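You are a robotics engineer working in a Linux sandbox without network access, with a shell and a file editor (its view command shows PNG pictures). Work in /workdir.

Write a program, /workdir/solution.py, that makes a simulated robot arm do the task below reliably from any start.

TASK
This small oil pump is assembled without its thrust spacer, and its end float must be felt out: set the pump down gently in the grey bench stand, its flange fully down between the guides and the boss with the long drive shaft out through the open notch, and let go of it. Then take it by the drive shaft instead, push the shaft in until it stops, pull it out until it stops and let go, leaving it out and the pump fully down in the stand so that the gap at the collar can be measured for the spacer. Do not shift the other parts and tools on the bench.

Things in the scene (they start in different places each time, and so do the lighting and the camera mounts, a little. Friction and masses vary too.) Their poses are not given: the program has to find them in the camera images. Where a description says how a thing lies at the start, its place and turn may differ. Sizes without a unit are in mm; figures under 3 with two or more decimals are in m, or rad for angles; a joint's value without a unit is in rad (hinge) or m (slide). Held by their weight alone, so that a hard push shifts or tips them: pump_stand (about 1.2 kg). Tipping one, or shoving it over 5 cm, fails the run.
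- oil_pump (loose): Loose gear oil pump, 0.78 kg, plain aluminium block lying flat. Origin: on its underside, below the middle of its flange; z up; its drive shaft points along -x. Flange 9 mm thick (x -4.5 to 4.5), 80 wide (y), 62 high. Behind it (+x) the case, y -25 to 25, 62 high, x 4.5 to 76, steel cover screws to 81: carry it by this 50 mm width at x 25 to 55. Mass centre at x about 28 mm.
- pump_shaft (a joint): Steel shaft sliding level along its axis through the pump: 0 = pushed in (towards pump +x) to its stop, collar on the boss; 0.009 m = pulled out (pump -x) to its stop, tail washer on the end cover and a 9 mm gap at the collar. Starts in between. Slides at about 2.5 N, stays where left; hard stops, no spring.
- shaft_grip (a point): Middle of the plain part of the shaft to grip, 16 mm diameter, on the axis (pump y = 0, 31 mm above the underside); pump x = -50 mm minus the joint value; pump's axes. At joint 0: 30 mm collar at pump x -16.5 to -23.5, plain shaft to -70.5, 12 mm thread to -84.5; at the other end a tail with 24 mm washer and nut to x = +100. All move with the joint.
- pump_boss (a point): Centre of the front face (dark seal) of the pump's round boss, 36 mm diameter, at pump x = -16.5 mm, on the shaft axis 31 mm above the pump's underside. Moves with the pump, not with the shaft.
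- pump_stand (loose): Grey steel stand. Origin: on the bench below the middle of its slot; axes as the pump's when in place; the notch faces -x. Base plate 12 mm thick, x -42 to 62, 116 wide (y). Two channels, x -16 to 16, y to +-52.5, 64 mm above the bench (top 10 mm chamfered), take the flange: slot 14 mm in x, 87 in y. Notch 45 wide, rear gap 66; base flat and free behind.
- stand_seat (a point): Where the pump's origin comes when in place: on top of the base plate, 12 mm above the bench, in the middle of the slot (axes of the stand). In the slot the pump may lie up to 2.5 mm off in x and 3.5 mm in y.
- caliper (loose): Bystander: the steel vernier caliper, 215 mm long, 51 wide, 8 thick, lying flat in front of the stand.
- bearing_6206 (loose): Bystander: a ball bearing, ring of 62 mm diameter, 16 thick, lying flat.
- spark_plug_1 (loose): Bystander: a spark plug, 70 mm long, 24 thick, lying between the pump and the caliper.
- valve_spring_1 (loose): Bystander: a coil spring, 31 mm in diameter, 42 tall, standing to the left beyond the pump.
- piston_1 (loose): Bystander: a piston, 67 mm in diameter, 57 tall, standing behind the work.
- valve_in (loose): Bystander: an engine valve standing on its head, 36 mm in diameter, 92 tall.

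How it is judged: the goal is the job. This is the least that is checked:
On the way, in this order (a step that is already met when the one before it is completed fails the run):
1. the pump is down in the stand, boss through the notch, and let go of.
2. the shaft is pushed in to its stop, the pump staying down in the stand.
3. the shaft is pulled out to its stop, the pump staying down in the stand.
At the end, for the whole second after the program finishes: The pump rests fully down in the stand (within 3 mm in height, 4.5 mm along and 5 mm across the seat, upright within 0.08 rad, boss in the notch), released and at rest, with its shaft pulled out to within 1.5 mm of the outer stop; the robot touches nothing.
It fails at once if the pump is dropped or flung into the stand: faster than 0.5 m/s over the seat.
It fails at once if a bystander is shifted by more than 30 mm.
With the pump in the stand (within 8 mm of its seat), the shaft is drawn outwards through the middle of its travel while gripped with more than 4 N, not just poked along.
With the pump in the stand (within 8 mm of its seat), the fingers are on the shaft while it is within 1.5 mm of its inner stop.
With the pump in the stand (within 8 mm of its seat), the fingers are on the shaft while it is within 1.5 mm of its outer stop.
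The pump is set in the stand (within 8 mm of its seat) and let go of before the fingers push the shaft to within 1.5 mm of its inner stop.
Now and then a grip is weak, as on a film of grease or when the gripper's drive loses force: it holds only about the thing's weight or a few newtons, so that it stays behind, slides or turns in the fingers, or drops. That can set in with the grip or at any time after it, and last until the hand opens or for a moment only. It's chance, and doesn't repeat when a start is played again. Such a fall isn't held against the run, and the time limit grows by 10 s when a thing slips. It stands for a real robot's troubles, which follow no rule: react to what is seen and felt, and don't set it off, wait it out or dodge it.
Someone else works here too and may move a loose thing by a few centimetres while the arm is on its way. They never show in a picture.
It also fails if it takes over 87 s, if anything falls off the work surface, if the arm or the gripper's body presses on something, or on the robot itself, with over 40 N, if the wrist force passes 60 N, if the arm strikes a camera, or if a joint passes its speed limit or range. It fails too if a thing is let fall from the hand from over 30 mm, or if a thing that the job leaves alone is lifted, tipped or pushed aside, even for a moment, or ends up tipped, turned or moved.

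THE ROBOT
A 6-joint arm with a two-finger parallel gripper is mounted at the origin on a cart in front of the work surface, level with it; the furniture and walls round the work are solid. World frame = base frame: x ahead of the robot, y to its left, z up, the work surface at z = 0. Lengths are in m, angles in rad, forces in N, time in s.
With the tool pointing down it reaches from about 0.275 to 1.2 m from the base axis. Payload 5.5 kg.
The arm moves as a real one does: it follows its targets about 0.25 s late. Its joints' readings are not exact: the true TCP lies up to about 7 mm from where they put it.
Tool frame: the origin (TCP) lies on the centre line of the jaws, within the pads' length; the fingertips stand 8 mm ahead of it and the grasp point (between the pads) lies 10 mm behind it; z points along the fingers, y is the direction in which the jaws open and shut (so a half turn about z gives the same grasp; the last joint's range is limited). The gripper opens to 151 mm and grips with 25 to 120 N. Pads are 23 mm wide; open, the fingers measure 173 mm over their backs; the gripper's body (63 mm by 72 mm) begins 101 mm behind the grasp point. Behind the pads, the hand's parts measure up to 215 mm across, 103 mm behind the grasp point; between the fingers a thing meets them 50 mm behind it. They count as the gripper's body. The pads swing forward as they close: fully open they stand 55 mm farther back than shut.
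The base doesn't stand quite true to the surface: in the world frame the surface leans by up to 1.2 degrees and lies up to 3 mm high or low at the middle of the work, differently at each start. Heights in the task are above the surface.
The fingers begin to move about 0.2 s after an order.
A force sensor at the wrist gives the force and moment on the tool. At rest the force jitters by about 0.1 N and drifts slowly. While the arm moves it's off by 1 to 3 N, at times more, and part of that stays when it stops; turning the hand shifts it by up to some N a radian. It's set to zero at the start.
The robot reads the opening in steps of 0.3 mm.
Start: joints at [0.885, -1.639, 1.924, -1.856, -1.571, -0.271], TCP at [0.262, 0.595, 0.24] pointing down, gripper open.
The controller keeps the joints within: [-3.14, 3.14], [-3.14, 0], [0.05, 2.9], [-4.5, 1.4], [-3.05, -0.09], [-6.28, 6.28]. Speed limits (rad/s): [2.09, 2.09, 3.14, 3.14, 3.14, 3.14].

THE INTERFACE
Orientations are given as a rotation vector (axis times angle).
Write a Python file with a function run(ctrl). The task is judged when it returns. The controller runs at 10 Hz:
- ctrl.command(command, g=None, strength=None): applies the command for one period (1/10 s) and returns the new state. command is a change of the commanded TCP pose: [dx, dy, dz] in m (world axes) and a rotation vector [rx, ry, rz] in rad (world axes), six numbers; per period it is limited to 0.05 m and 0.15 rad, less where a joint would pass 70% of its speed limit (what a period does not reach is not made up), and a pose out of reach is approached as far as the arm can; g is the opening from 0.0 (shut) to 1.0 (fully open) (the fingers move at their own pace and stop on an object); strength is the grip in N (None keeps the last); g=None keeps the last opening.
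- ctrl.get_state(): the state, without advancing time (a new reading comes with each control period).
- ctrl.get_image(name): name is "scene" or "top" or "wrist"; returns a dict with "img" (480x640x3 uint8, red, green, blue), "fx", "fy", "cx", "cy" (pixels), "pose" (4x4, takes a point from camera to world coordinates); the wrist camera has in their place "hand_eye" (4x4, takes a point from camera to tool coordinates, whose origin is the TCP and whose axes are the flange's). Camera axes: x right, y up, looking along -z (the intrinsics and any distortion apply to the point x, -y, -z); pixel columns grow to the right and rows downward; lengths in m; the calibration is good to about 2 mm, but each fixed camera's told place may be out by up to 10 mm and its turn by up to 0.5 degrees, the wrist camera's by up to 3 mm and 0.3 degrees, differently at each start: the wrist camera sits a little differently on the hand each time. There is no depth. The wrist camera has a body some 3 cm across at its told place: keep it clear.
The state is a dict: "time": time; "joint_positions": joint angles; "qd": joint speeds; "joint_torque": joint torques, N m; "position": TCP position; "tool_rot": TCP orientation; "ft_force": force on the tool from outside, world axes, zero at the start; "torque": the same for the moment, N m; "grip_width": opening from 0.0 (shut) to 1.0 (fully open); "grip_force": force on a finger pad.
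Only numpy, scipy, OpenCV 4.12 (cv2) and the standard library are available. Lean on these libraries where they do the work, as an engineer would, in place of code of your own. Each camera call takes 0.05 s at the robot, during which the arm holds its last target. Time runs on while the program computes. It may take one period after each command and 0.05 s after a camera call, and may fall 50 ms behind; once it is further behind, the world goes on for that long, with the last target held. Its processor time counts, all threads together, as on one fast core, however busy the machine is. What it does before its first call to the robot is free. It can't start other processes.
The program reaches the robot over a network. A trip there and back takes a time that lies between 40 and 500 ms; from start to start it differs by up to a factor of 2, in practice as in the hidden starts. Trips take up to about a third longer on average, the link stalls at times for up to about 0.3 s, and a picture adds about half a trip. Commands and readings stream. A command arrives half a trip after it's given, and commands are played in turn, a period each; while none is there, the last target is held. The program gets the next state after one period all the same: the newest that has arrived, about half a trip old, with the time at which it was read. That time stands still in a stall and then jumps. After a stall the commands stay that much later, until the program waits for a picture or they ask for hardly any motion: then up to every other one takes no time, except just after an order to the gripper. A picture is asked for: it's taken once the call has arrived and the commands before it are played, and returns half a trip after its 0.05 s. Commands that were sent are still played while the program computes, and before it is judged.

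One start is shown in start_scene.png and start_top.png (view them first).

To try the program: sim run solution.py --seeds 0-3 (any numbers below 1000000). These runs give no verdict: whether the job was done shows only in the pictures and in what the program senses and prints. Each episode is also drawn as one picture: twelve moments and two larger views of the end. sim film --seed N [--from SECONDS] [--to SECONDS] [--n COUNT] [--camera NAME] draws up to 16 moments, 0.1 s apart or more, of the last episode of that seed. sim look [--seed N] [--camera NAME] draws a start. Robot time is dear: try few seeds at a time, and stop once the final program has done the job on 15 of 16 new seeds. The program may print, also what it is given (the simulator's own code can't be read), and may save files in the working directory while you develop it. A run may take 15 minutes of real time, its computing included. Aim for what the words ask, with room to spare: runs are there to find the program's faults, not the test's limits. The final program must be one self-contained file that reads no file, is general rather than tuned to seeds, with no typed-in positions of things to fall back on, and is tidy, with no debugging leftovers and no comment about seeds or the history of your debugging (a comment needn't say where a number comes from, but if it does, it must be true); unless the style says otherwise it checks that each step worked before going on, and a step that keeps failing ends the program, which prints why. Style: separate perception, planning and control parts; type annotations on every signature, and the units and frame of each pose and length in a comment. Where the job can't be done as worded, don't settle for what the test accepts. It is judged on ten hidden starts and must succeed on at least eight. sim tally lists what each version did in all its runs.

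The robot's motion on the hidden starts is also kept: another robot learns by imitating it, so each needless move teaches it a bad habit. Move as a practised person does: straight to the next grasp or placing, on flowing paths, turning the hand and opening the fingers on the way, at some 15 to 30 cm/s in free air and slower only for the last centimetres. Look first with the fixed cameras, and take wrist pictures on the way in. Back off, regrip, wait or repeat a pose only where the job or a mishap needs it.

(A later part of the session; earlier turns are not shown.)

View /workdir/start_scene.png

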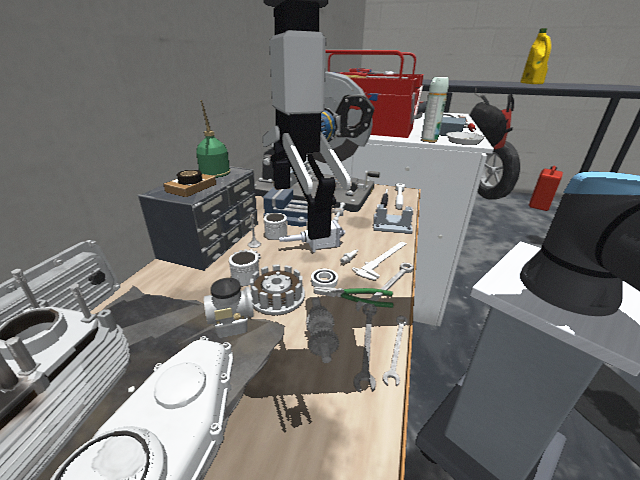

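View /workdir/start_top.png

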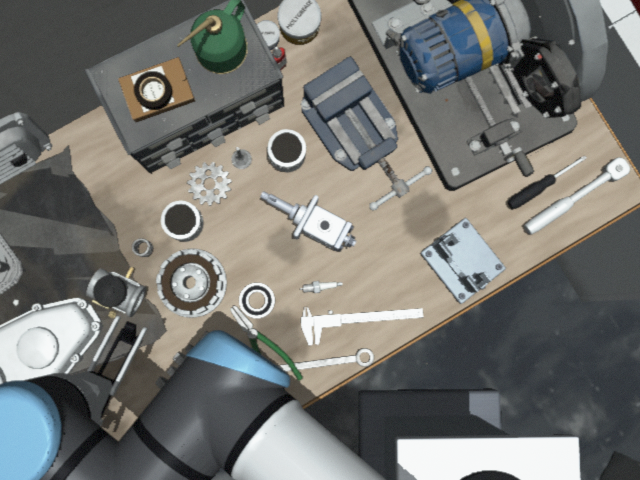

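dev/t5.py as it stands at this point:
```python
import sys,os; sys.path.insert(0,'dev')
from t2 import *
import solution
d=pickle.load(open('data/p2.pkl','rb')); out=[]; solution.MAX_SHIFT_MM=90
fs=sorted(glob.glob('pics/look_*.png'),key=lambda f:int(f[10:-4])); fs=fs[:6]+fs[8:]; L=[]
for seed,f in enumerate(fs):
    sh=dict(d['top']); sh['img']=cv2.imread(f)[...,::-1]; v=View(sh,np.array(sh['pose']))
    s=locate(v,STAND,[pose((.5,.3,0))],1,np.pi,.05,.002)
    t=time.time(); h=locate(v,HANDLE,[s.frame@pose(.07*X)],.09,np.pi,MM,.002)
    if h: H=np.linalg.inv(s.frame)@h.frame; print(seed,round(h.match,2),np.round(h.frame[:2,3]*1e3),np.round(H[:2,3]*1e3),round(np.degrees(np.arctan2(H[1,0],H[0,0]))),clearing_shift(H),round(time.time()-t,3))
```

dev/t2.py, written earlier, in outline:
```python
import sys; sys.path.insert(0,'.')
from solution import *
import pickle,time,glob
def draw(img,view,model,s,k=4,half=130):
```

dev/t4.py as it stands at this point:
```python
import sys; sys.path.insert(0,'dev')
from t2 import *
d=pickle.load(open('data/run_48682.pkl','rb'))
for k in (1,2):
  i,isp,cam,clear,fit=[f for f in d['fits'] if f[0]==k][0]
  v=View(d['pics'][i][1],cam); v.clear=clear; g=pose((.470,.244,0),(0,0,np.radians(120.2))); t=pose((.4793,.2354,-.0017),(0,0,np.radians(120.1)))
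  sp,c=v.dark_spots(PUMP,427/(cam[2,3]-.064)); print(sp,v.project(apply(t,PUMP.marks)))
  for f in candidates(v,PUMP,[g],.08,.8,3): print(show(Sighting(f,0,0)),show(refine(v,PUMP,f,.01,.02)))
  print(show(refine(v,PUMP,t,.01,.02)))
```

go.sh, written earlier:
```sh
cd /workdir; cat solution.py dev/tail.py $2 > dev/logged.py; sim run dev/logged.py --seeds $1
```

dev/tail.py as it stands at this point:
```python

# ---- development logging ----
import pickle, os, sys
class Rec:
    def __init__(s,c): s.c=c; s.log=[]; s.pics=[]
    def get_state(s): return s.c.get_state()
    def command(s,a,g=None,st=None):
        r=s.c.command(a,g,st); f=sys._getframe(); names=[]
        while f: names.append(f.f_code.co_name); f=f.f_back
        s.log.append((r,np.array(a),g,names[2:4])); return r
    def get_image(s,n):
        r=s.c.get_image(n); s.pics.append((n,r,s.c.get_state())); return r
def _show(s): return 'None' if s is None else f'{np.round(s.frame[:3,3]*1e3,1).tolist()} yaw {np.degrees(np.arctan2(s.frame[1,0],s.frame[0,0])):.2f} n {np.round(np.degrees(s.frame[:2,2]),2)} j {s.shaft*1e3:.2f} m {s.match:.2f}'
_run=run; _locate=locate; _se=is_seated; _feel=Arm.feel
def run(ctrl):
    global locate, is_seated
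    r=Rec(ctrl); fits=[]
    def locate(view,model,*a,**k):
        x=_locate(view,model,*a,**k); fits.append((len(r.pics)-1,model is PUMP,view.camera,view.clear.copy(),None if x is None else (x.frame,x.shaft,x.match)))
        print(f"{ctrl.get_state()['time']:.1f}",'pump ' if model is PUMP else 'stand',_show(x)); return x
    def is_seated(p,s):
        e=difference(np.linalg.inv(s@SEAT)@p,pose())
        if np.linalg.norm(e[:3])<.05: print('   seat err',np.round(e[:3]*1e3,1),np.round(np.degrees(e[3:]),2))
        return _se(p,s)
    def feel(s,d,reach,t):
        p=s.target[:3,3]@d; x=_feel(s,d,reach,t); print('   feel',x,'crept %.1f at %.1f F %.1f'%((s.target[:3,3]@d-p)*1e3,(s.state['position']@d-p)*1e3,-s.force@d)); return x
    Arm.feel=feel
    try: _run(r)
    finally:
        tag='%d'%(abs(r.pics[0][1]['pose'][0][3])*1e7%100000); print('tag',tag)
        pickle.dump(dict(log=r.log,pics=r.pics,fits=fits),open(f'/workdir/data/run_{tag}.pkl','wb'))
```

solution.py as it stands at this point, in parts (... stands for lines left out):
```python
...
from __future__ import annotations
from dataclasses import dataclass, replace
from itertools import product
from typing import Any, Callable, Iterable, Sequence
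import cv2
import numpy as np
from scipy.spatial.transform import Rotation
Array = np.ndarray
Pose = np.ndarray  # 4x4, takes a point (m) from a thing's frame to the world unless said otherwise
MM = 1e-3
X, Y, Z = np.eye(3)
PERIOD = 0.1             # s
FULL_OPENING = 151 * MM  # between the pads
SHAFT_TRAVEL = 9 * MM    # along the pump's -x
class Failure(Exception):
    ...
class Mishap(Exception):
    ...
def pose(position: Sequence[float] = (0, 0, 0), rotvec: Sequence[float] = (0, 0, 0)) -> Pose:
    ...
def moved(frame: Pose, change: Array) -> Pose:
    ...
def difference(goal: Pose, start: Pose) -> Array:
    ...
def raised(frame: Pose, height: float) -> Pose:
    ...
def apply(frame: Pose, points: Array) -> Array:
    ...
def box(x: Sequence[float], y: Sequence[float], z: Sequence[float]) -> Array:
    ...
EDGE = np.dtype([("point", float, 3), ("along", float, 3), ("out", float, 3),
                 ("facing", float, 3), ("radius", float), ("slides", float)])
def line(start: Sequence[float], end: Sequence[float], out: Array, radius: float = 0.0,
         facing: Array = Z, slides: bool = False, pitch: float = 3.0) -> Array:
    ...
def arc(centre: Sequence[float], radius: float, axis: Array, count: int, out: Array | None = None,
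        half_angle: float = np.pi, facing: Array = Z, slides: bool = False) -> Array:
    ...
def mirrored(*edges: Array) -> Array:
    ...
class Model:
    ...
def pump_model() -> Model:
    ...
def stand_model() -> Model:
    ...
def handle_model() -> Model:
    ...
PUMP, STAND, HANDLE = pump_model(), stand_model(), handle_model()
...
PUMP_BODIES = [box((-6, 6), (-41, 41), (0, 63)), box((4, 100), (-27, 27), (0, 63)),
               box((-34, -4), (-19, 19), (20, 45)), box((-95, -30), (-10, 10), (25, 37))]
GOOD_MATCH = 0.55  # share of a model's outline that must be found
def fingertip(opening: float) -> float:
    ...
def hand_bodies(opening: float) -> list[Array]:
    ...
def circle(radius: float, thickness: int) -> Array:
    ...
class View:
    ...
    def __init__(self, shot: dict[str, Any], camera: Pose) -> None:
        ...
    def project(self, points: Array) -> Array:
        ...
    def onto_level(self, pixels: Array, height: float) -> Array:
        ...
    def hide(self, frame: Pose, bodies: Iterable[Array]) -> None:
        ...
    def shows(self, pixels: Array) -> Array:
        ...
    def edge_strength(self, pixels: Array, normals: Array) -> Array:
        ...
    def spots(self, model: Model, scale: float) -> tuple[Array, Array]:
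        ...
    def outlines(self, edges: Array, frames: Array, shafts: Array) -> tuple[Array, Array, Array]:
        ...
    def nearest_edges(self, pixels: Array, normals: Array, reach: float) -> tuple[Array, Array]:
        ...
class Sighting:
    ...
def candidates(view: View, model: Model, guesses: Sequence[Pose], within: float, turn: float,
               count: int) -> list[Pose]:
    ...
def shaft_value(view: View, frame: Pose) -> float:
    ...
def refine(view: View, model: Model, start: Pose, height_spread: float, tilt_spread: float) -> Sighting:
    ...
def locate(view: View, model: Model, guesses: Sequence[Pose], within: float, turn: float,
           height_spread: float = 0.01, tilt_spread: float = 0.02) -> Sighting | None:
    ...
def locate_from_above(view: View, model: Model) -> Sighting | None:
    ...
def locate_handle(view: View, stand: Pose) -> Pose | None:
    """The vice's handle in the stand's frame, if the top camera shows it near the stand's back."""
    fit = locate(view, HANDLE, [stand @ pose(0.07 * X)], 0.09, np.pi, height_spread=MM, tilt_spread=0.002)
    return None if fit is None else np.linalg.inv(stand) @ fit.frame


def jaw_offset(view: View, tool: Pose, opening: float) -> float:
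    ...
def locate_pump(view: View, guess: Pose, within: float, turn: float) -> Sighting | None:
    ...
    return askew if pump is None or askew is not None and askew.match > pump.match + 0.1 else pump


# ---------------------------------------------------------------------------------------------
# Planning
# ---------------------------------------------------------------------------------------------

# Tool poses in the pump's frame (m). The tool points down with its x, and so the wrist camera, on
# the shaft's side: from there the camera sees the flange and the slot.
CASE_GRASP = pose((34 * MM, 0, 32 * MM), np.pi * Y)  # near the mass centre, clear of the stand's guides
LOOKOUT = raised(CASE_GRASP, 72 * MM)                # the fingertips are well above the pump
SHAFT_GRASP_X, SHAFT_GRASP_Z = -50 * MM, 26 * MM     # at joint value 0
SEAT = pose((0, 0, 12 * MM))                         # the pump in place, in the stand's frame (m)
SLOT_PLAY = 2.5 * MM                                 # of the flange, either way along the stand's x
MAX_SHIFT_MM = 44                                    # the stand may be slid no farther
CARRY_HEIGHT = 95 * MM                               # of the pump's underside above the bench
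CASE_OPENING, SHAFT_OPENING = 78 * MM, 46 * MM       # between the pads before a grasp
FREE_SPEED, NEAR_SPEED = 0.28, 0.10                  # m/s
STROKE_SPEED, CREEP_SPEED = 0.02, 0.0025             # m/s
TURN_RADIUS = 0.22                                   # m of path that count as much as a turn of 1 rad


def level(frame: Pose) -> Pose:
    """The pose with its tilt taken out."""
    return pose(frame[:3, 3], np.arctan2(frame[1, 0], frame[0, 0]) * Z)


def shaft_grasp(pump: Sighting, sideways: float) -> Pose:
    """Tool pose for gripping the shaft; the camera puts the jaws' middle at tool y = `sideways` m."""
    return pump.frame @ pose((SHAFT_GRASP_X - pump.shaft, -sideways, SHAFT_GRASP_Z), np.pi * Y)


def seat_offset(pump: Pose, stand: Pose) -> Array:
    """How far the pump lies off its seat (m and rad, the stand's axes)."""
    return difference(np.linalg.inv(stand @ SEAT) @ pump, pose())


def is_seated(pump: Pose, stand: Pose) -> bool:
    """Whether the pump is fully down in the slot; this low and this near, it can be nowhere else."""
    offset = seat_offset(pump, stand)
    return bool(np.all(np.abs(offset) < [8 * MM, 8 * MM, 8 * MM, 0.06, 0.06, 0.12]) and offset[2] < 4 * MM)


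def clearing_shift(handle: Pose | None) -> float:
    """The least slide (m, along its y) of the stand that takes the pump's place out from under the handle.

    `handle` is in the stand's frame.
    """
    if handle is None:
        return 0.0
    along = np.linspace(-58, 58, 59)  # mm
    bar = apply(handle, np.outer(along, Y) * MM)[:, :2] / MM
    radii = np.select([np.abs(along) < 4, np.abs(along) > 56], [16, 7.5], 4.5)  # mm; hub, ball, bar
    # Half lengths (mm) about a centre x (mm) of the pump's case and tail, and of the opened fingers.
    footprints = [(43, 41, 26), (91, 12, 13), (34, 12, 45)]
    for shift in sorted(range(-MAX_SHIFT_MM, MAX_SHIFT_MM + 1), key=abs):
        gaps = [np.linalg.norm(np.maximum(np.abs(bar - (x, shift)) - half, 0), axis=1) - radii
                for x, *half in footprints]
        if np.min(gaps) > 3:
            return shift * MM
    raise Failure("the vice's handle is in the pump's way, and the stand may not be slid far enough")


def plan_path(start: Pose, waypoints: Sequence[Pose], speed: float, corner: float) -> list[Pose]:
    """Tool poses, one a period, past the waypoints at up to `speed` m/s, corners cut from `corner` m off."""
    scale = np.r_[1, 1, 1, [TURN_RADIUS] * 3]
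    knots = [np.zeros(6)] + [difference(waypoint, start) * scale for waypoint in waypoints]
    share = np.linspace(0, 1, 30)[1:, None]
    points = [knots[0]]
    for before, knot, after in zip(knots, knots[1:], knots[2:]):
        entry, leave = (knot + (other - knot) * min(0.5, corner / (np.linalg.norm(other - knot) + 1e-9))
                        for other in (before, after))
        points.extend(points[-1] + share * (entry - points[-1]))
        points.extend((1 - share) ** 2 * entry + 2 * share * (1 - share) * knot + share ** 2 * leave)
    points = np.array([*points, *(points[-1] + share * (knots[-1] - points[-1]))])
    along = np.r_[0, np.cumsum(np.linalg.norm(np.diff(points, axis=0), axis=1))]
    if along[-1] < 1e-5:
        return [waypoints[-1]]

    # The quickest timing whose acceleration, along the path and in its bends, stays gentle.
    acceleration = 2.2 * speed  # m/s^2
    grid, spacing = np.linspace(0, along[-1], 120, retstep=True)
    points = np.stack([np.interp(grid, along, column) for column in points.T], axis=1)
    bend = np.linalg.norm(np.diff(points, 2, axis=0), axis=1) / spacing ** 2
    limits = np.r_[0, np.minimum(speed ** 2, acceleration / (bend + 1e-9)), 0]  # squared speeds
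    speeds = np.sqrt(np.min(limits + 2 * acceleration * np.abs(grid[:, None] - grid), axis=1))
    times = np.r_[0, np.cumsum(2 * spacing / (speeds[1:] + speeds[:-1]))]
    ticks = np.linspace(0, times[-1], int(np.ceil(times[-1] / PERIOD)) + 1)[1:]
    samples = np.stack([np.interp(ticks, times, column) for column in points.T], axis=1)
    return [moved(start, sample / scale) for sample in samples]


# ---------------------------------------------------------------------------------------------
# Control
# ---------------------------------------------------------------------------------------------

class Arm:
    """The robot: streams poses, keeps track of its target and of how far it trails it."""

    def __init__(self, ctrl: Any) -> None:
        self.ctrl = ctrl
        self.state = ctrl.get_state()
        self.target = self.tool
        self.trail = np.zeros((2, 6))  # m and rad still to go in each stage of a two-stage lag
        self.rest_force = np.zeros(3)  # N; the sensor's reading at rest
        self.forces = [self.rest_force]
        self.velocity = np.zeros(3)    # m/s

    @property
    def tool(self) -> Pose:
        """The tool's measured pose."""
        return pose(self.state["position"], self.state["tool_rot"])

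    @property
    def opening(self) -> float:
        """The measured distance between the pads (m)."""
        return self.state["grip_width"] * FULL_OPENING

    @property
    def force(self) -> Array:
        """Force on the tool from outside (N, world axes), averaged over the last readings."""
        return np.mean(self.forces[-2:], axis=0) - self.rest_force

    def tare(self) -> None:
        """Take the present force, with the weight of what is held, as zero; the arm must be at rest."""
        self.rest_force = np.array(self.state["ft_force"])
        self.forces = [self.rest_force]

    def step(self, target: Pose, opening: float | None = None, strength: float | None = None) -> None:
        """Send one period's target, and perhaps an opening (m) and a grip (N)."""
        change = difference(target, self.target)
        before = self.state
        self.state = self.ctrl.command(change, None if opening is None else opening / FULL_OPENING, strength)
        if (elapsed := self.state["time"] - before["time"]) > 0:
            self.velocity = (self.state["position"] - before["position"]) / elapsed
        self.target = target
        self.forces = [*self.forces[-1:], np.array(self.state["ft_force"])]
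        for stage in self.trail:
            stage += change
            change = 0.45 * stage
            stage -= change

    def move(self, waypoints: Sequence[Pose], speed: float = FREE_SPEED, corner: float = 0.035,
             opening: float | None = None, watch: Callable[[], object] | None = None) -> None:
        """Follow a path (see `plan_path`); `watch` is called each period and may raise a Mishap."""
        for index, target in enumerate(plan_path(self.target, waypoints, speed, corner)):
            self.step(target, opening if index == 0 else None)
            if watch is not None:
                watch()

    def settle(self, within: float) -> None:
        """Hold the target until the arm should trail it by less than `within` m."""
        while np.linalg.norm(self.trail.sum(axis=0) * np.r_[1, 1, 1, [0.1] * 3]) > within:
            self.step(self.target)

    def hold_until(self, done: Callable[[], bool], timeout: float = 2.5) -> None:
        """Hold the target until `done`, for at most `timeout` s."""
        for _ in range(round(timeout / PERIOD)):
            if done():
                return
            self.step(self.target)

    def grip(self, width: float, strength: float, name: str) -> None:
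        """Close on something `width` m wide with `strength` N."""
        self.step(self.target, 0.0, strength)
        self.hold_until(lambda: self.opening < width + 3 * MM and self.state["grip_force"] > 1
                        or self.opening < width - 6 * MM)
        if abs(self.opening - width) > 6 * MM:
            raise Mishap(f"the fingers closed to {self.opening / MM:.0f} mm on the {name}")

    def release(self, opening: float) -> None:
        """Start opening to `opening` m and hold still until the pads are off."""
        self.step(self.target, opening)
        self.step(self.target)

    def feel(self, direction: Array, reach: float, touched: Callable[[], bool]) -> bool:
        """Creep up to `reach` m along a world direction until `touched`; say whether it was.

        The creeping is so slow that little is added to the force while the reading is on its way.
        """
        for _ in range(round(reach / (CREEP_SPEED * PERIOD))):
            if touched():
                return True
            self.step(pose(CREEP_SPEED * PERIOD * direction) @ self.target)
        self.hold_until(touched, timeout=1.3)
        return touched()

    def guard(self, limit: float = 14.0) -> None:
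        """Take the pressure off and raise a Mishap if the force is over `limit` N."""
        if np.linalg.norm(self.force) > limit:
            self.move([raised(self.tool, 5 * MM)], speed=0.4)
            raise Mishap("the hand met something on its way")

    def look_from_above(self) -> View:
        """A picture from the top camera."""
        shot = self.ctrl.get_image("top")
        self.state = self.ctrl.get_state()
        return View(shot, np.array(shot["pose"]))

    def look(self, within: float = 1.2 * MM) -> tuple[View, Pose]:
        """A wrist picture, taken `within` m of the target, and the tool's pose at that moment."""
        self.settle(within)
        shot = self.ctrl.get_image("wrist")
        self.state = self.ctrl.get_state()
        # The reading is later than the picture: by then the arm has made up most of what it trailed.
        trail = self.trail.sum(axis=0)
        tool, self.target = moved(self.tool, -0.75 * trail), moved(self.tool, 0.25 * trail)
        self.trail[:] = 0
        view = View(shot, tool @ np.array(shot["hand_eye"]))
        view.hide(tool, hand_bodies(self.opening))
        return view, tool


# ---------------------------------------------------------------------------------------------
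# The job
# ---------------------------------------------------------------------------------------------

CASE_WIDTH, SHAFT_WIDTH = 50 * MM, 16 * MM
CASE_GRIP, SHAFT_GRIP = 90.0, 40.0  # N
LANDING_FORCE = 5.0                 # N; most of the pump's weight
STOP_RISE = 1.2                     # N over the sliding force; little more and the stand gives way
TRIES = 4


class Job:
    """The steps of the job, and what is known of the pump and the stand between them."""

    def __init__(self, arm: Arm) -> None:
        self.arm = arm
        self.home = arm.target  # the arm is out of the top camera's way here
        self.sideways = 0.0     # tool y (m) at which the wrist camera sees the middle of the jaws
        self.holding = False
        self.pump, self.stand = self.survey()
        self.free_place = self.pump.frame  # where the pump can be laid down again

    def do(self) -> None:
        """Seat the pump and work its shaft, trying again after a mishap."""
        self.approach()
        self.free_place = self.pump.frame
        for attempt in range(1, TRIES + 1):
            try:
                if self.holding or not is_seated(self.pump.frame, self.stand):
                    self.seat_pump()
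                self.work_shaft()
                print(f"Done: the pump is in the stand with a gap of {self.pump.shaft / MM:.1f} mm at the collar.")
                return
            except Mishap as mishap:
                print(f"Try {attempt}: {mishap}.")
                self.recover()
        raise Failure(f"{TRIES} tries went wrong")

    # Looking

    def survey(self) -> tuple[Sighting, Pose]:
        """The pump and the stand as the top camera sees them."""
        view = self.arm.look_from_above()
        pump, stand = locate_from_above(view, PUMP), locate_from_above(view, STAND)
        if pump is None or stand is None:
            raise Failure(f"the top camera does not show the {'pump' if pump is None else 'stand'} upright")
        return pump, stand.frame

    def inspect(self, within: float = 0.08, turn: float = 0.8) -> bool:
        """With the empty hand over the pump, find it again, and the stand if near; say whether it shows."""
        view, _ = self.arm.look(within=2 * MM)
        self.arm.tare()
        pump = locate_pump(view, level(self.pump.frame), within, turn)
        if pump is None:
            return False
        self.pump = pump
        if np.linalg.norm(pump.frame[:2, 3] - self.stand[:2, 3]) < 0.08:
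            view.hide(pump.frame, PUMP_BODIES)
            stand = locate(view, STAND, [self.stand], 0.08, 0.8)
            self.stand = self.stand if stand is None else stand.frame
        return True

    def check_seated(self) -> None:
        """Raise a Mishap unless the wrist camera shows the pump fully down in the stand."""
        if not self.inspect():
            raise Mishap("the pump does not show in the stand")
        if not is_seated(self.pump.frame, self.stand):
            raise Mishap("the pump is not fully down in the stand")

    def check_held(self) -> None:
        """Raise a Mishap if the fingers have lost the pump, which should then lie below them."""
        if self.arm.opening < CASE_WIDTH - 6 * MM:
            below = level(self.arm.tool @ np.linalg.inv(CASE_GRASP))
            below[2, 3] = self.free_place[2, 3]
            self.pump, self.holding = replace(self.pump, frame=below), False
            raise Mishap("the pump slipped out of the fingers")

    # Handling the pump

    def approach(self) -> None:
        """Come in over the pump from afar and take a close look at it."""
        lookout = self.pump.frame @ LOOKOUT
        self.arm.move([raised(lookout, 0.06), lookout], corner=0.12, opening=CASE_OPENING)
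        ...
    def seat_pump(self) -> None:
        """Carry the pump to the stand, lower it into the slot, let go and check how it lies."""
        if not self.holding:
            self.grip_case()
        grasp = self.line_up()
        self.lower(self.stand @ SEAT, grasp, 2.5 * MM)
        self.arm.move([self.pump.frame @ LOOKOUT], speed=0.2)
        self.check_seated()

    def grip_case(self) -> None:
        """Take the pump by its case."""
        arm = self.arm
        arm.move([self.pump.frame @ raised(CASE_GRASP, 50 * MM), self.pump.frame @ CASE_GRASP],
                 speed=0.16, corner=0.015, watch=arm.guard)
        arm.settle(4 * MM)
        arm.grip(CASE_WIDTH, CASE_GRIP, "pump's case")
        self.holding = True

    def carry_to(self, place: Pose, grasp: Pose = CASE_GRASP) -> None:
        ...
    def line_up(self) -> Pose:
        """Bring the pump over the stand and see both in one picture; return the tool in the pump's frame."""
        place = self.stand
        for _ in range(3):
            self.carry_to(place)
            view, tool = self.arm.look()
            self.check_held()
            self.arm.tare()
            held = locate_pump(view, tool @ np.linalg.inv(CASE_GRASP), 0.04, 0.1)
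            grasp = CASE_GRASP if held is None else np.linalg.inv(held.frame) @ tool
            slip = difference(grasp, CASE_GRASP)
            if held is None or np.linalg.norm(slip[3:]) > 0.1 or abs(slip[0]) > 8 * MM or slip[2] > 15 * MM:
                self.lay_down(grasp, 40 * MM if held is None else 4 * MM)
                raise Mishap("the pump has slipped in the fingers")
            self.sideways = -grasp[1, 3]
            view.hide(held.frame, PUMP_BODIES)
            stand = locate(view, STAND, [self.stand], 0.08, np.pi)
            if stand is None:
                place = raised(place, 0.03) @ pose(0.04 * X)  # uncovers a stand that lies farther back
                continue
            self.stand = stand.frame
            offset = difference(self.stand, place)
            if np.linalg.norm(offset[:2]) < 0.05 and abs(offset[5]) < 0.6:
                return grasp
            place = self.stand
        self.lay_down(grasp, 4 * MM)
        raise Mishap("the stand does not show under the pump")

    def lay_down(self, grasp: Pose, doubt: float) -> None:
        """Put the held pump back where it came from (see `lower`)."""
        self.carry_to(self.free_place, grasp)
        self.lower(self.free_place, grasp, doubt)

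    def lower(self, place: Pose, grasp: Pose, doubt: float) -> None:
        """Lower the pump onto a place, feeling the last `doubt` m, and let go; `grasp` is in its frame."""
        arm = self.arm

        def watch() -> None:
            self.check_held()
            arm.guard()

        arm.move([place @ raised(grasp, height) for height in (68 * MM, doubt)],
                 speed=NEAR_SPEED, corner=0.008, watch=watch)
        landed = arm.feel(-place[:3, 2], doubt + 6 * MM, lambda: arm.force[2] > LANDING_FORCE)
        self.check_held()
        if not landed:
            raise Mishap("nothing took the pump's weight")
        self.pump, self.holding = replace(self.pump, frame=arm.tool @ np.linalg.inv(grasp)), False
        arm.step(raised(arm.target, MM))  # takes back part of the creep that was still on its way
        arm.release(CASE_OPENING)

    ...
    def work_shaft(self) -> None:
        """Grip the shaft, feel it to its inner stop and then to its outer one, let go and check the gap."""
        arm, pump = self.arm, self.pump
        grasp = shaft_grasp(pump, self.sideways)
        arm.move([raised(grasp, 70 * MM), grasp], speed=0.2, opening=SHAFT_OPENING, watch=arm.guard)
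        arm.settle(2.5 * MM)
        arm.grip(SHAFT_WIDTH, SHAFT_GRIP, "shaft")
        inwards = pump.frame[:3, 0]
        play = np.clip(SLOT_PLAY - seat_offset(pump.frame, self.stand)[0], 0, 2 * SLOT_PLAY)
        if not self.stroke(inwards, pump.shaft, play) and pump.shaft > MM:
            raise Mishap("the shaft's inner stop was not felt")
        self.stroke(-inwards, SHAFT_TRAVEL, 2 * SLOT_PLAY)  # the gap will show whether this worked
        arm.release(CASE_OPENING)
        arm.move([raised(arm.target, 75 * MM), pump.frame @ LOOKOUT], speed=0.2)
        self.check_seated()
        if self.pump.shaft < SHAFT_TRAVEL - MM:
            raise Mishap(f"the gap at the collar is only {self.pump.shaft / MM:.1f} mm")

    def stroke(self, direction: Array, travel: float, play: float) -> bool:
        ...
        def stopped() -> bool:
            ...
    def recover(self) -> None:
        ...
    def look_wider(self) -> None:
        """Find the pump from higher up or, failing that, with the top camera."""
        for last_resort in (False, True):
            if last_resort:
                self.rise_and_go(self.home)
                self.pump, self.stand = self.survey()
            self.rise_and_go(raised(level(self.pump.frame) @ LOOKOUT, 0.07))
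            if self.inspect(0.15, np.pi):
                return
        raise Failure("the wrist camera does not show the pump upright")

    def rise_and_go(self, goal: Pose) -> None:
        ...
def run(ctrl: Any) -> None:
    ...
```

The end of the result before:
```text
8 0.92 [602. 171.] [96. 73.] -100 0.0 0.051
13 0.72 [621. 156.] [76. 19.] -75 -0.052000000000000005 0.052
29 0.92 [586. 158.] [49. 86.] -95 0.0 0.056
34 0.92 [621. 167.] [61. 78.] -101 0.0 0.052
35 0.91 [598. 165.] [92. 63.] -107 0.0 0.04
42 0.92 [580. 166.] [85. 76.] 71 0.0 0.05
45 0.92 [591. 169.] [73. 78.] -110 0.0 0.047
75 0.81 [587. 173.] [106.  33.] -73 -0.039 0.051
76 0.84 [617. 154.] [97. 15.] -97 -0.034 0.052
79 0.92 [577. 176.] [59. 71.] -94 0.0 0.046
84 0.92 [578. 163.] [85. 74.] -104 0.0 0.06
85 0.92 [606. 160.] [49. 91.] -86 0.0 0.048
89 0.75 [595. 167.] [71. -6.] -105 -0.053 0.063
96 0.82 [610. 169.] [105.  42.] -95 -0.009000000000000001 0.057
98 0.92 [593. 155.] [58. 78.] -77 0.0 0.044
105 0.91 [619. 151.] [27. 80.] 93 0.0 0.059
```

```bash
cd /workdir; python3 - <<'E'
s=open('solution.py').read()
def between(a,b,new):
    global s
    i=s.index(a); j=s.index(b,i); s=s[:i]+new+s[j:]
def rep(a,b):
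    global s
    assert a in s,a
    s=s.replace(a,b)
between("# Tool poses in the pump's frame","\n\ndef level(",'''# Tool poses in the pump's frame (m). The tool points down with its x, and so the wrist camera, on
# the shaft's side: from there the camera sees the flange and the slot.
CASE_GRASP = pose((34 * MM, 0, 38 * MM), np.pi * Y)    # over the mass centre, clear of the stand's guides
SHAFT_GRASP = pose((-50 * MM, 0, 26 * MM), np.pi * Y)  # at joint value 0
LOOKOUT = raised(CASE_GRASP, 66 * MM)                  # the fingertips are well above the pump

SEAT = pose((0, 0, 12 * MM))               # the pump in place, in the stand's frame (m)
PLAY_X, PLAY_Y = 2.5 * MM, 3.5 * MM        # of the flange in the slot, either way, the stand's axes
MAX_SHIFT = 46 * MM                        # the stand may be slid no farther
# Heights of the pump's underside above the bench.
CARRY_HEIGHT = 95 * MM
SHIFT_HEIGHT = 51 * MM                     # the flange is in the slot, the case still above the vice's handle

CASE_OPENING, SHAFT_OPENING = 68 * MM, 44 * MM  # between the pads before a grasp
FREE_SPEED, NEAR_SPEED = 0.28, 0.10             # m/s
STROKE_SPEED, CREEP_SPEED = 0.02, 0.0025        # m/s
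TURN_RADIUS = 0.22                              # m of path that count as much as a turn of 1 rad
''')
between("def shaft_grasp(","def seat_offset(","")
between("    along = np.linspace(-58","    raise Failure(\"the vice",'''    along = np.linspace(-58, 58, 59) * MM
    bar = apply(handle, np.outer(along, Y))[:, :2]
    radii = np.select([np.abs(along) < 5 * MM, np.abs(along) > 55 * MM], [14, 7.5], 4.5) * MM  # hub, ball, bar
    # Centre x and half lengths in x and y (m) of the pump's case and tail. The fingers stay above the bar.
    footprints = np.array([(43, 39, 25), (91, 10, 12)]) * MM
    for shift in sorted(np.arange(-MAX_SHIFT, MAX_SHIFT + MM / 2, MM), key=abs):
        gaps = [np.linalg.norm(np.maximum(np.abs(bar - (x, shift)) - half, 0), axis=1) - radii
                for x, *half in footprints]
        if np.min(gaps) > 4 * MM:
            return round(shift, 3)
''')
rep("        self.sideways = 0.0     # tool y (m) at which the wrist camera sees the middle of the jaws\n","")
rep("            self.sideways = -grasp[1, 3]\n","")
rep("grasp = shaft_grasp(pump, self.sideways)","grasp = pump.frame @ pose(-pump.shaft * X) @ SHAFT_GRASP")
rep("self.pump, self.stand = self.survey()","self.pump, self.stand, self.shift = self.survey()")
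rep('''tuple[Sighting, Pose]:
        """The pump and the stand as the top camera sees them."""''','''tuple[Sighting, Pose, float]:
        """The pump and the stand as the top camera sees them, and the stand's `clearing_shift` (m)."""''')
rep("return pump, stand.frame","return pump, stand.frame, clearing_shift(locate_handle(view, stand.frame))")
rep('''        grasp = self.line_up()
''','''        grasp = self.line_up()
        if self.shift:
            self.shift_stand(grasp)
            grasp = self.line_up()
''')
rep("    def lay_down(",'''    def shift_stand(self, grasp: Pose) -> None:
        """Dip the flange into the slot and draw the stand out from under the vice's handle with it."""
        print(f"The vice's handle is in the pump's way: sliding the stand by {abs(self.shift) / MM:.0f} mm.")
        stand, shift, self.shift = self.stand, self.shift, 0.0
        self.arm.move([stand @ raised(grasp, height) for height in (80 * MM, SHIFT_HEIGHT)],
                      speed=NEAR_SPEED, corner=0.008, watch=self.watch_pump)
        self.arm.settle(2 * MM)
        self.arm.move([stand @ pose((0, shift + np.sign(shift) * PLAY_Y, SHIFT_HEIGHT)) @ grasp],
                      speed=0.04, watch=self.watch_pump)
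        self.arm.settle(MM)
        self.stand = stand @ pose(shift * Y)

    def lay_down(''')
between("\n        def watch() -> None:","        arm.move([place","")
rep("watch=watch)","watch=self.watch_pump)")
rep("    # Handling the pump",'''    def watch_pump(self) -> None:
        """Raise a Mishap if the held pump is lost or meets something."""
        self.check_held()
        self.arm.guard()

    # Handling the pump''')
rep("raised(CASE_GRASP, 50 * MM)","raised(CASE_GRASP, 46 * MM)")
rep("SLOT_PLAY","PLAY_X")
rep("        self.stroke(-inwards, SHAFT_TRAVEL, 2 * PLAY_X)  # the gap will show whether this worked\n","        # The arm first springs back from the push. The gap will show whether the pull worked.\n        self.stroke(-inwards, SHAFT_TRAVEL, 2 * PLAY_X + 0.6 * MM)\n")
rep('''        view = View(shot, tool @ np.array(shot["hand_eye"]))
''','''        camera = np.array(shot["hand_eye"])  # in the tool's frame
        view = View(shot, tool @ camera)
        if self.camera_error is None:
            self.camera_error = jaw_offset(view, tool, self.opening)
        view.camera = tool @ pose(-self.camera_error * Y) @ camera
''')
rep("        self.velocity = np.zeros(3)    # m/s\n","        self.velocity = np.zeros(3)    # m/s\n        self.camera_error: float | None = None  # m along tool y, from the first wrist picture\n")
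rep("LANDING_FORCE = 5.0 ","LANDING_FORCE = 4.5 ")
open('solution.py','w').write(s)
t=open('dev/tail.py').read()
t=t.replace("'pump ' if model is PUMP else 'stand',_show(x))","'pump ' if model is PUMP else 'stand' if model is STAND else 'handle',_show(x)) if x is not None or model is not HANDLE else 0")
open('dev/tail.py','w').write(t)
E
python3 dev/t5.py 2>&1 | awk '$(NF-1)!=0'; bash dev/go.sh 13;  bash dev/go.sh 76
```

```text
13 0.72 [621. 156.] [76. 19.] -75 -0.033 0.048
75 0.81 [587. 173.] [106.  33.] -73 -0.021 0.053
76 0.84 [617. 154.] [97. 15.] -97 -0.024 0.047
89 0.75 [595. 167.] [71. -6.] -105 0.046 0.053
seed 13: ran (31.17 s, 0.65 s of it while the program computed)
  peaks (forces smoothed over 0.04 s; joint_speed as a share of its limit): {'wrist_N': 14.23, 'joint_speed': 0.4}; upsets: ['oil_pump was moved 32 mm at 2.3 s']
  printed:
    0.3 pump  [521.4, 371.0, -13.1] yaw 41.17 n [0.01 0.  ] j 6.31 m 0.91
    0.5 stand [552.5, 218.0, -18.9] yaw -71.29 n [-0.    0.01] j 4.50 m 0.80
    0.5 handle [593.0, 154.1, -0.0] yaw -146.14 n [0.01 0.01] j 4.50 m 0.70
    4.8 pump  [521.1, 334.9, 6.0] yaw 41.11 n [ 0.64 -0.83] j 5.61 m 0.82
    10.6 pump  [549.3, 218.8, 92.3] yaw -70.97 n [0.4  0.24] j 5.65 m 0.88
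    10.7 stand [545.7, 214.8, 3.5] yaw -71.04 n [ 0.21 -0.87] j 4.50 m 0.86
    The vice's handle is in the pump's way: sliding the stand by 33 mm.
    15.5 pump  [514.1, 203.5, 95.6] yaw -70.98 n [ 0.51 -0.72] j 5.67 m 0.86
    15.6 stand [514.2, 205.4, 3.0] yaw -68.77 n [-0.1  -0.77] j 4.50 m 0.80
       feel True crept 2.5 at 1.1 F 5.2
    20.0 pump  [514.5, 205.3, 15.1] yaw -68.50 n [-0.11 -0.13] j 5.64 m 0.77
    20.0 stand [514.2, 205.3, 2.8] yaw -68.85 n [ 0.09 -0.63] j 4.50 m 0.84
       seat err [0.  0.3 0.3] [-0.   -0.54  0.35]
       feel True crept 2.5 at 1.2 F 4.4
       feel True crept 2.5 at 1.2 F 4.2
    29.7 pump  [513.6, 208.8, 15.8] yaw -68.48 n [-0.14 -0.07] j 9.08 m 0.80
    29.8 stand [513.6, 206.6, 3.7] yaw -68.51 n [ 0.08 -0.67] j 4.50 m 0.82
       seat err [-2.2  0.8  0.1] [-0.01 -0.64  0.03]
    Done: the pump is in the stand with a gap of 9.1 mm at the collar.
    tag 82465
seed 13 drawn, picture: /workdir/pics/film_10_13.png
1 run
seed 76: ran (31.32 s, 0.77 s of it while the program computed)
  peaks (forces smoothed over 0.04 s; joint_speed as a share of its limit): {'wrist_N': 13.35, 'joint_speed': 0.41}; upsets: ['oil_pump was moved 20 mm at 3.1 s']
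  printed:
    0.3 pump  [512.0, 385.4, -3.6] yaw 52.68 n [0. 0.] j 4.04 m 0.84
    0.5 stand [517.2, 224.7, -15.0] yaw -49.69 n [-0.03  0.04] j 4.50 m 0.67
    0.5 handle [589.1, 162.5, 0.1] yaw -146.66 n [0.04 0.03] j 4.50 m 0.85
    4.9 pump  [529.5, 387.0, 7.2] yaw 51.86 n [-0.63  0.03] j 3.35 m 0.87
    10.6 pump  [515.1, 226.1, 92.1] yaw -49.26 n [-0.09  0.44] j 3.57 m 0.84
    10.7 stand [517.1, 213.0, 6.3] yaw -49.99 n [-1.07  0.12] j 4.50 m 0.93
    The vice's handle is in the pump's way: sliding the stand by 25 mm.
    15.4 pump  [497.9, 196.6, 97.7] yaw -49.78 n [-1.19  0.49] j 3.66 m 0.82
    15.5 stand [497.1, 197.9, 5.8] yaw -48.01 n [-1.29 -0.03] j 4.50 m 0.84
       feel True crept 3.5 at 1.9 F 6.5
    20.4 pump  [496.6, 198.0, 16.5] yaw -47.75 n [-0.54  0.17] j 3.41 m 0.80
    20.4 stand [497.1, 198.1, 5.4] yaw -47.96 n [-0.98  0.03] j 4.50 m 0.84
       seat err [-0.2 -0.2 -1. ] [-0.42  0.19  0.21]
       feel True crept 2.0 at 0.5 F 4.1
       feel True crept 2.5 at 0.8 F 4.0
    29.8 pump  [494.0, 201.2, 17.3] yaw -47.71 n [-0.58  0.25] j 8.86 m 0.82
    29.9 stand [496.1, 199.1, 6.3] yaw -47.73 n [-1.2   0.06] j 4.50 m 0.88
       seat err [-2.7 -0.  -1. ] [-0.59  0.28  0.01]
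    Done: the pump is in the stand with a gap of 8.9 mm at the collar.
    tag 54334
seed 76 drawn, picture: /workdir/pics/film_11_76.png
1 run
```

```bash
cd /workdir; python3 - <<'E'
s=open('solution.py').read()
def between(a,b,new):
    global s
    i=s.index(a); j=s.index(b,i); s=s[:i]+new+s[j:]
def rep(a,b):
    global s
    assert a in s,a
    s=s.replace(a,b)
rep('''"""The vice's handle in the stand's frame, if the top camera shows it near the stand's back."""''','''"""The vice's handle, if the top camera shows it near the back of the stand."""''')
rep("np.linalg.inv(stand) @ fit.frame","fit.frame")
between("def clearing_shift(","    if handle is None:",'''def clearing_shift(stand: Pose, handle: Pose | None) -> float:
    """The least slide (m, along its y) of the stand that takes the pump's place out from under the handle."""
''')
rep("bar = apply(handle, np.outer(along, Y))[:, :2]","bar = apply(np.linalg.inv(stand) @ handle, np.outer(along, Y))[:, :2]  # m, the stand's frame")
rep("    for shift in sorted(np.arange(-MAX_SHIFT, MAX_SHIFT + MM / 2, MM), key=abs):","    nearer = -np.sign(stand[:3, 1] @ stand[:3, 3])  # towards the robot: the vice is beyond its handle\n    for shift in nearer * np.arange(0, MAX_SHIFT + MM / 2, MM):")
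rep("return round(shift, 3)","return float(shift)")
rep("clearing_shift(locate_handle","clearing_shift(stand.frame, locate_handle")
open('solution.py','w').write(s)
E
bash dev/go.sh 5-12 > out1.txt; grep -v drawn out1.txt | sed 's/(forces smoothed.*limit)//'
```

```text
seed 5: ran (25.37 s, 0.58 s of it while the program computed)
  peaks : {'wrist_N': 14.04, 'joint_speed': 0.38}
  printed:
    0.5 pump  [548.1, 329.5, -44.2] yaw -118.71 n [0. 0.] j 5.56 m 0.93
    0.6 stand [474.5, 151.3, -36.2] yaw -70.45 n [-0.  0.] j 4.50 m 0.84
    4.1 pump  [548.6, 331.7, 1.5] yaw -118.91 n [-0.44 -1.11] j 3.06 m 0.95
    9.1 pump  [471.2, 155.5, 93.3] yaw -70.63 n [0.02 0.22] j 3.06 m 0.78
    9.3 stand [477.2, 155.6, -2.5] yaw -70.45 n [ 0.07 -1.01] j 4.50 m 0.93
       feel True crept 3.8 at 1.8 F 6.1
    14.4 pump  [477.3, 155.6, 7.5] yaw -70.84 n [ 0.09 -1.12] j 3.21 m 0.68
    14.4 stand [476.9, 155.2, -3.4] yaw -70.27 n [ 0.17 -0.98] j 4.50 m 0.94
       seat err [-0.4  0.6 -1.1] [ 0.12  0.11 -0.58]
       feel True crept 2.0 at 0.2 F 5.2
       feel True crept 2.5 at 0.8 F 4.9
    23.9 pump  [476.2, 158.8, 8.0] yaw -70.85 n [ 0.11 -1.13] j 9.31 m 0.71
    23.9 stand [476.7, 156.5, -2.8] yaw -70.77 n [ 0.17 -0.89] j 4.50 m 0.93
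       seat err [-2.5  0.3 -1.2] [ 0.13  0.2  -0.08]
    Done: the pump is in the stand with a gap of 9.3 mm at the collar.
    tag 91788
seed 6: ran (25.53 s, 0.56 s of it while the program computed)
  peaks : {'wrist_N': 18.52, 'joint_speed': 0.31}
  printed:
    0.4 pump  [531.4, 326.3, -22.6] yaw -57.54 n [-0.  0.] j 6.48 m 0.89
    0.6 stand [500.6, 107.9, -22.0] yaw -65.66 n [-0.01  0.02] j 4.50 m 0.79
    4.3 pump  [532.4, 329.2, 7.0] yaw -58.14 n [ 0.55 -0.39] j 5.01 m 0.95
    9.4 pump  [498.6, 111.3, 93.8] yaw -65.59 n [0.07 0.49] j 5.12 m 0.73
    9.6 stand [501.5, 114.5, 5.5] yaw -65.93 n [0.47 0.06] j 4.50 m 0.94
       feel True crept 3.5 at 1.4 F 5.6
    14.4 pump  [503.0, 115.1, 16.7] yaw -65.69 n [-0.41 -0.57] j 5.11 m 0.71
    14.5 stand [501.2, 114.1, 4.6] yaw -66.05 n [0.9  0.11] j 4.50 m 0.94
       seat err [-0.2  1.9  0.2] [1.47 0.09 0.36]
       feel True crept 2.2 at 0.5 F 4.0
       feel True crept 2.0 at 0.1 F 3.2
    24.0 pump  [501.8, 117.6, 17.1] yaw -65.63 n [-0.03 -0.45] j 9.20 m 0.76
    24.1 stand [501.1, 114.3, 5.2] yaw -65.79 n [0.85 0.29] j 4.50 m 0.94
       seat err [-2.7  1.8 -0.1] [1.11 0.31 0.16]
    Done: the pump is in the stand with a gap of 9.2 mm at the collar.
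    tag 44680
seed 7: ran (26.18 s, 0.53 s of it while the program computed)
  peaks : {'wrist_N': 24.14, 'joint_speed': 0.4}
  printed:
    0.5 pump  [543.8, 350.0, -18.6] yaw -125.41 n [-0.  0.] j 6.96 m 0.90
    0.7 stand [474.9, 124.2, -29.3] yaw -52.26 n [-0.02  0.02] j 4.50 m 0.84
    4.1 pump  [542.5, 349.9, 7.3] yaw -125.61 n [-0.65 -0.84] j 4.93 m 0.94
    9.5 pump  [472.5, 128.8, 92.7] yaw -52.55 n [0.07 0.32] j 5.23 m 0.75
    9.6 stand [473.6, 127.3, 1.0] yaw -52.57 n [-0.27 -0.29] j 4.50 m 0.94
       feel True crept 4.0 at 1.6 F 6.4
    14.7 pump  [474.9, 127.6, 13.6] yaw -52.73 n [-1.22 -0.53] j 5.12 m 0.73
    14.8 stand [473.3, 126.9, 1.2] yaw -52.35 n [-0.44 -0.54] j 4.50 m 0.95
       seat err [0.4 1.8 0.4] [ 0.61 -0.48 -0.37]
       feel True crept 2.5 at 0.7 F 3.6
       feel True crept 2.5 at 0.9 F 4.7
    24.7 pump  [472.9, 130.0, 12.6] yaw -52.49 n [-1.2  -0.55] j 9.24 m 0.81
    24.7 stand [473.1, 127.4, 0.8] yaw -52.47 n [-0.43 -0.51] j 4.50 m 0.94
       seat err [-2.2  1.6 -0.3] [ 0.63 -0.44 -0.01]
    Done: the pump is in the stand with a gap of 9.2 mm at the collar.
    tag 75959
seed 8: ran (25.57 s, 0.53 s of it while the program computed)
  peaks : {'wrist_N': 16.68, 'joint_speed': 0.36}; upsets: ['oil_pump was moved 16 mm at 2.9 s']
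  printed:
    0.4 pump  [496.6, 314.7, -14.0] yaw -33.14 n [ 0. -0.] j 4.06 m 0.89
    0.6 stand [469.1, 161.9, -22.3] yaw -47.06 n [-0.02  0.02] j 4.50 m 0.84
    0.6 handle [584.5, 144.9, -0.0] yaw 32.91 n [-0.02 -0.01] j 4.50 m 0.91
    4.3 pump  [509.3, 332.4, 3.1] yaw -33.26 n [ 0.1  -0.13] j 3.07 m 0.95
    9.3 pump  [467.3, 165.0, 94.0] yaw -47.06 n [-0.25  0.29] j 3.21 m 0.80
    9.5 stand [473.1, 168.9, 2.9] yaw -47.21 n [-0.04  0.04] j 4.50 m 0.93
       feel True crept 3.7 at 1.7 F 4.7
    14.5 pump  [473.9, 169.7, 14.3] yaw -47.01 n [-0.3  -0.57] j 3.16 m 0.73
    14.6 stand [472.7, 168.5, 2.7] yaw -47.21 n [0.05 0.08] j 4.50 m 0.94
       seat err [-0.1  1.7 -0.4] [0.69 0.23 0.2 ]
       feel True crept 2.2 at 0.6 F 4.2
       feel True crept 2.5 at 0.8 F 3.1
    24.1 pump  [471.4, 172.2, 14.5] yaw -47.10 n [-0.13 -0.04] j 9.12 m 0.78
    24.1 stand [472.0, 169.3, 3.1] yaw -47.11 n [-0.01 -0.09] j 4.50 m 0.94
       seat err [-2.5  1.6 -0.6] [ 0.06 -0.12  0.02]
    Done: the pump is in the stand with a gap of 9.1 mm at the collar.
    tag 70433
seed 9: ran (29.95 s, 0.59 s of it while the program computed)
  peaks : {'wrist_N': 13.74, 'joint_speed': 0.31}; upsets: ['oil_pump was moved 22 mm at 3.1 s']
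  printed:
    0.4 pump  [543.8, 338.9, -38.9] yaw 132.93 n [0. 0.] j 6.19 m 0.92
    0.5 stand [509.3, 97.7, -22.5] yaw -37.92 n [-0.02  0.01] j 4.50 m 0.81
    4.5 pump  None
    4.6 pump  None
    6.4 pump  [512.7, 323.7, -0.9] yaw 133.41 n [-0.35  0.57] j 4.70 m 0.93
    13.6 pump  [507.1, 101.7, 97.3] yaw -37.54 n [-0.71  0.14] j 4.75 m 0.73
    13.6 stand [500.4, 97.2, 3.6] yaw -37.67 n [0.58 0.17] j 4.50 m 0.94
       feel True crept 3.7 at 1.8 F 6.6
    18.8 pump  [500.9, 97.6, 13.5] yaw -37.46 n [ 0.2  -0.06] j 5.07 m 0.69
    18.9 stand [500.3, 96.9, 2.6] yaw -38.01 n [0.99 0.61] j 4.50 m 0.94
       seat err [-0.   0.7 -1.1] [ 1.01 -0.21  0.55]
       feel True crept 1.7 at 0.1 F 4.9
       feel True crept 2.5 at 0.5 F 3.7
    28.4 pump  [498.1, 100.0, 14.9] yaw -37.28 n [ 0.05 -0.21] j 9.27 m 0.75
    28.5 stand [499.1, 97.7, 3.5] yaw -37.57 n [1.13 0.64] j 4.50 m 0.94
       seat err [-2.3  0.9 -0.7] [ 1.33 -0.34  0.29]
    Done: the pump is in the stand with a gap of 9.3 mm at the collar.
    tag 73895
seed 10: ran (28.64 s, 0.65 s of it while the program computed)
  peaks : {'wrist_N': 21.95, 'joint_speed': 0.43}
  printed:
    0.4 pump  [555.4, 340.4, -47.0] yaw 115.03 n [0.01 0.  ] j 6.20 m 0.88
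    0.6 stand [471.6, 73.7, -33.0] yaw -76.38 n [-0.    0.02] j 4.50 m 0.73
    4.8 pump  [553.0, 338.2, 3.8] yaw 115.55 n [ 0.33 -0.67] j 4.13 m 0.95
    11.8 pump  [469.6, 79.6, 93.1] yaw -76.67 n [-0.04  0.24] j 4.15 m 0.86
    11.8 stand [474.8, 71.7, 1.6] yaw -76.60 n [ 0.16 -0.53] j 4.50 m 0.92
       feel True crept 4.3 at 2.0 F 7.3
    17.2 pump  [474.9, 71.5, 12.4] yaw -76.38 n [ 0.33 -0.25] j 4.31 m 0.74
    17.2 stand [474.2, 71.2, 0.7] yaw -76.34 n [ 0.85 -0.45] j 4.50 m 0.93
       seat err [-0.3  0.7 -0.3] [ 0.45 -0.31 -0.05]
       feel True crept 2.5 at 0.7 F 4.2
       feel True crept 2.5 at 1.0 F 4.4
    27.1 pump  [474.0, 74.2, 12.7] yaw -76.17 n [ 0.36 -0.22] j 9.19 m 0.78
    27.2 stand [474.2, 72.0, 1.5] yaw -76.24 n [ 0.61 -0.52] j 4.50 m 0.93
       seat err [-2.3  0.3 -0.8] [ 0.17 -0.35  0.07]
    Done: the pump is in the stand with a gap of 9.2 mm at the collar.
    tag 4670
seed 11: ran (24.31 s, 0.74 s of it while the program computed)
  peaks : {'wrist_N': 12.85, 'joint_speed': 0.29}
  printed:
    0.3 pump  [512.3, 334.6, -36.8] yaw -105.82 n [-0. -0.] j 6.54 m 0.90
    0.5 stand [472.7, 35.3, -21.0] yaw -81.66 n [-0.01  0.05] j 4.50 m 0.84
    3.7 pump  [524.0, 332.0, -0.4] yaw -106.37 n [-1.27  0.22] j 5.89 m 0.94
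    8.9 pump  [470.2, 40.3, 93.5] yaw -81.56 n [-0.06  0.54] j 5.87 m 0.86
    9.0 stand [487.5, 36.4, -0.1] yaw -82.04 n [-0.59  0.6 ] j 4.50 m 0.92
       feel True crept 2.7 at 1.3 F 4.7
    13.7 pump  [488.0, 36.9, 10.8] yaw -82.38 n [-0.91  0.46] j 5.93 m 0.79
    13.8 stand [487.1, 36.0, -0.7] yaw -81.91 n [-0.86  0.58] j 4.50 m 0.92
       seat err [-0.6  1.1 -0.5] [ 0.06  0.11 -0.48]
       feel True crept 1.7 at 0.3 F 3.9
       feel True crept 2.2 at 0.7 F 4.0
    22.9 pump  [487.9, 39.9, 11.7] yaw -82.23 n [-1.    0.84] j 9.29 m 0.84
    22.9 stand [487.1, 37.4, 0.4] yaw -82.30 n [-0.9   0.35] j 4.50 m 0.91
       seat err [-2.2  1.3 -0.7] [ 0.03 -0.5   0.08]
    Done: the pump is in the stand with a gap of 9.3 mm at the collar.
    tag 68622
seed 12: ran (25.86 s, 0.47 s of it while the program computed)
  peaks : {'wrist_N': 13.48, 'joint_speed': 0.39}
  printed:
    0.3 pump  [529.5, 288.8, -9.4] yaw 22.27 n [-0.01 -0.  ] j 5.92 m 0.87
    0.4 stand [464.6, 189.2, -23.1] yaw -75.29 n [-0.01  0.05] j 4.50 m 0.81
    4.7 pump  [531.7, 281.6, 7.5] yaw 22.14 n [-1.24  0.36] j 5.67 m 0.93
    10.1 pump  [462.2, 191.5, 92.9] yaw -74.96 n [0.17 0.27] j 5.77 m 0.78
    10.2 stand [466.4, 184.4, 6.0] yaw -74.94 n [-0.54  0.47] j 4.50 m 0.94
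       feel True crept 3.2 at 1.4 F 7.1
    14.9 pump  [466.0, 184.7, 16.4] yaw -75.08 n [-0.47  0.57] j 5.91 m 0.68
    14.9 stand [466.1, 184.1, 5.1] yaw -75.15 n [-0.73  0.5 ] j 4.50 m 0.95
       seat err [-0.5  0.2 -0.7] [-0.28 -0.    0.07]
       feel True crept 2.0 at 0.4 F 3.8
       feel True crept 2.5 at 1.0 F 4.2
    24.4 pump  [465.1, 188.0, 16.7] yaw -75.23 n [-0.35  0.39] j 9.35 m 0.69
    24.4 stand [465.9, 185.4, 6.1] yaw -75.08 n [-0.78  0.54] j 4.50 m 0.94
       seat err [-2.5  0.  -1.4] [-0.38  0.25 -0.15]
    Done: the pump is in the stand with a gap of 9.4 mm at the collar.
    tag 29326
8 run
```

```bash
cd /workdir; cat > dev/t4.py <<'E'
import sys; sys.path.insert(0,'dev')
from t2 import *
d=pickle.load(open('data/run_73895.pkl','rb'))
i,isp,cam,clear,fit=[f for f in d['fits'] if f[0]==1][0]
v=View(d['pics'][i][1],cam); v.clear=clear; g=pose((.540,.339,0),(0,0,np.radians(132.9))); t=pose((.5127,.3237,-.0009),(0,0,np.radians(133.4)))
sp,c=v.spots(PUMP,427/(cam[2,3]-.064)); print(sp,v.project(apply(t,PUMP.marks)))
for f in candidates(v,PUMP,[g],.08,.8,3): print(show(Sighting(f,0,0)),show(refine(v,PUMP,f,.01,.02)))
print(show(refine(v,PUMP,t,.01,.02)))
a=d['pics'][1][1]['img'][...,::-1].copy(); b=a.copy(); b[...,2][v.clear==0]=160; cv2.imwrite('m.png',np.hstack([a,b]))
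E
python3 dev/t4.py
```

View /workdir/m.png

```text
[[535   1]] [[341.16222244 261.0020577 ]]
[512.3 324.    2.4] yaw 133.37 n [0.16 0.51] j 4.74 m 0.91
```

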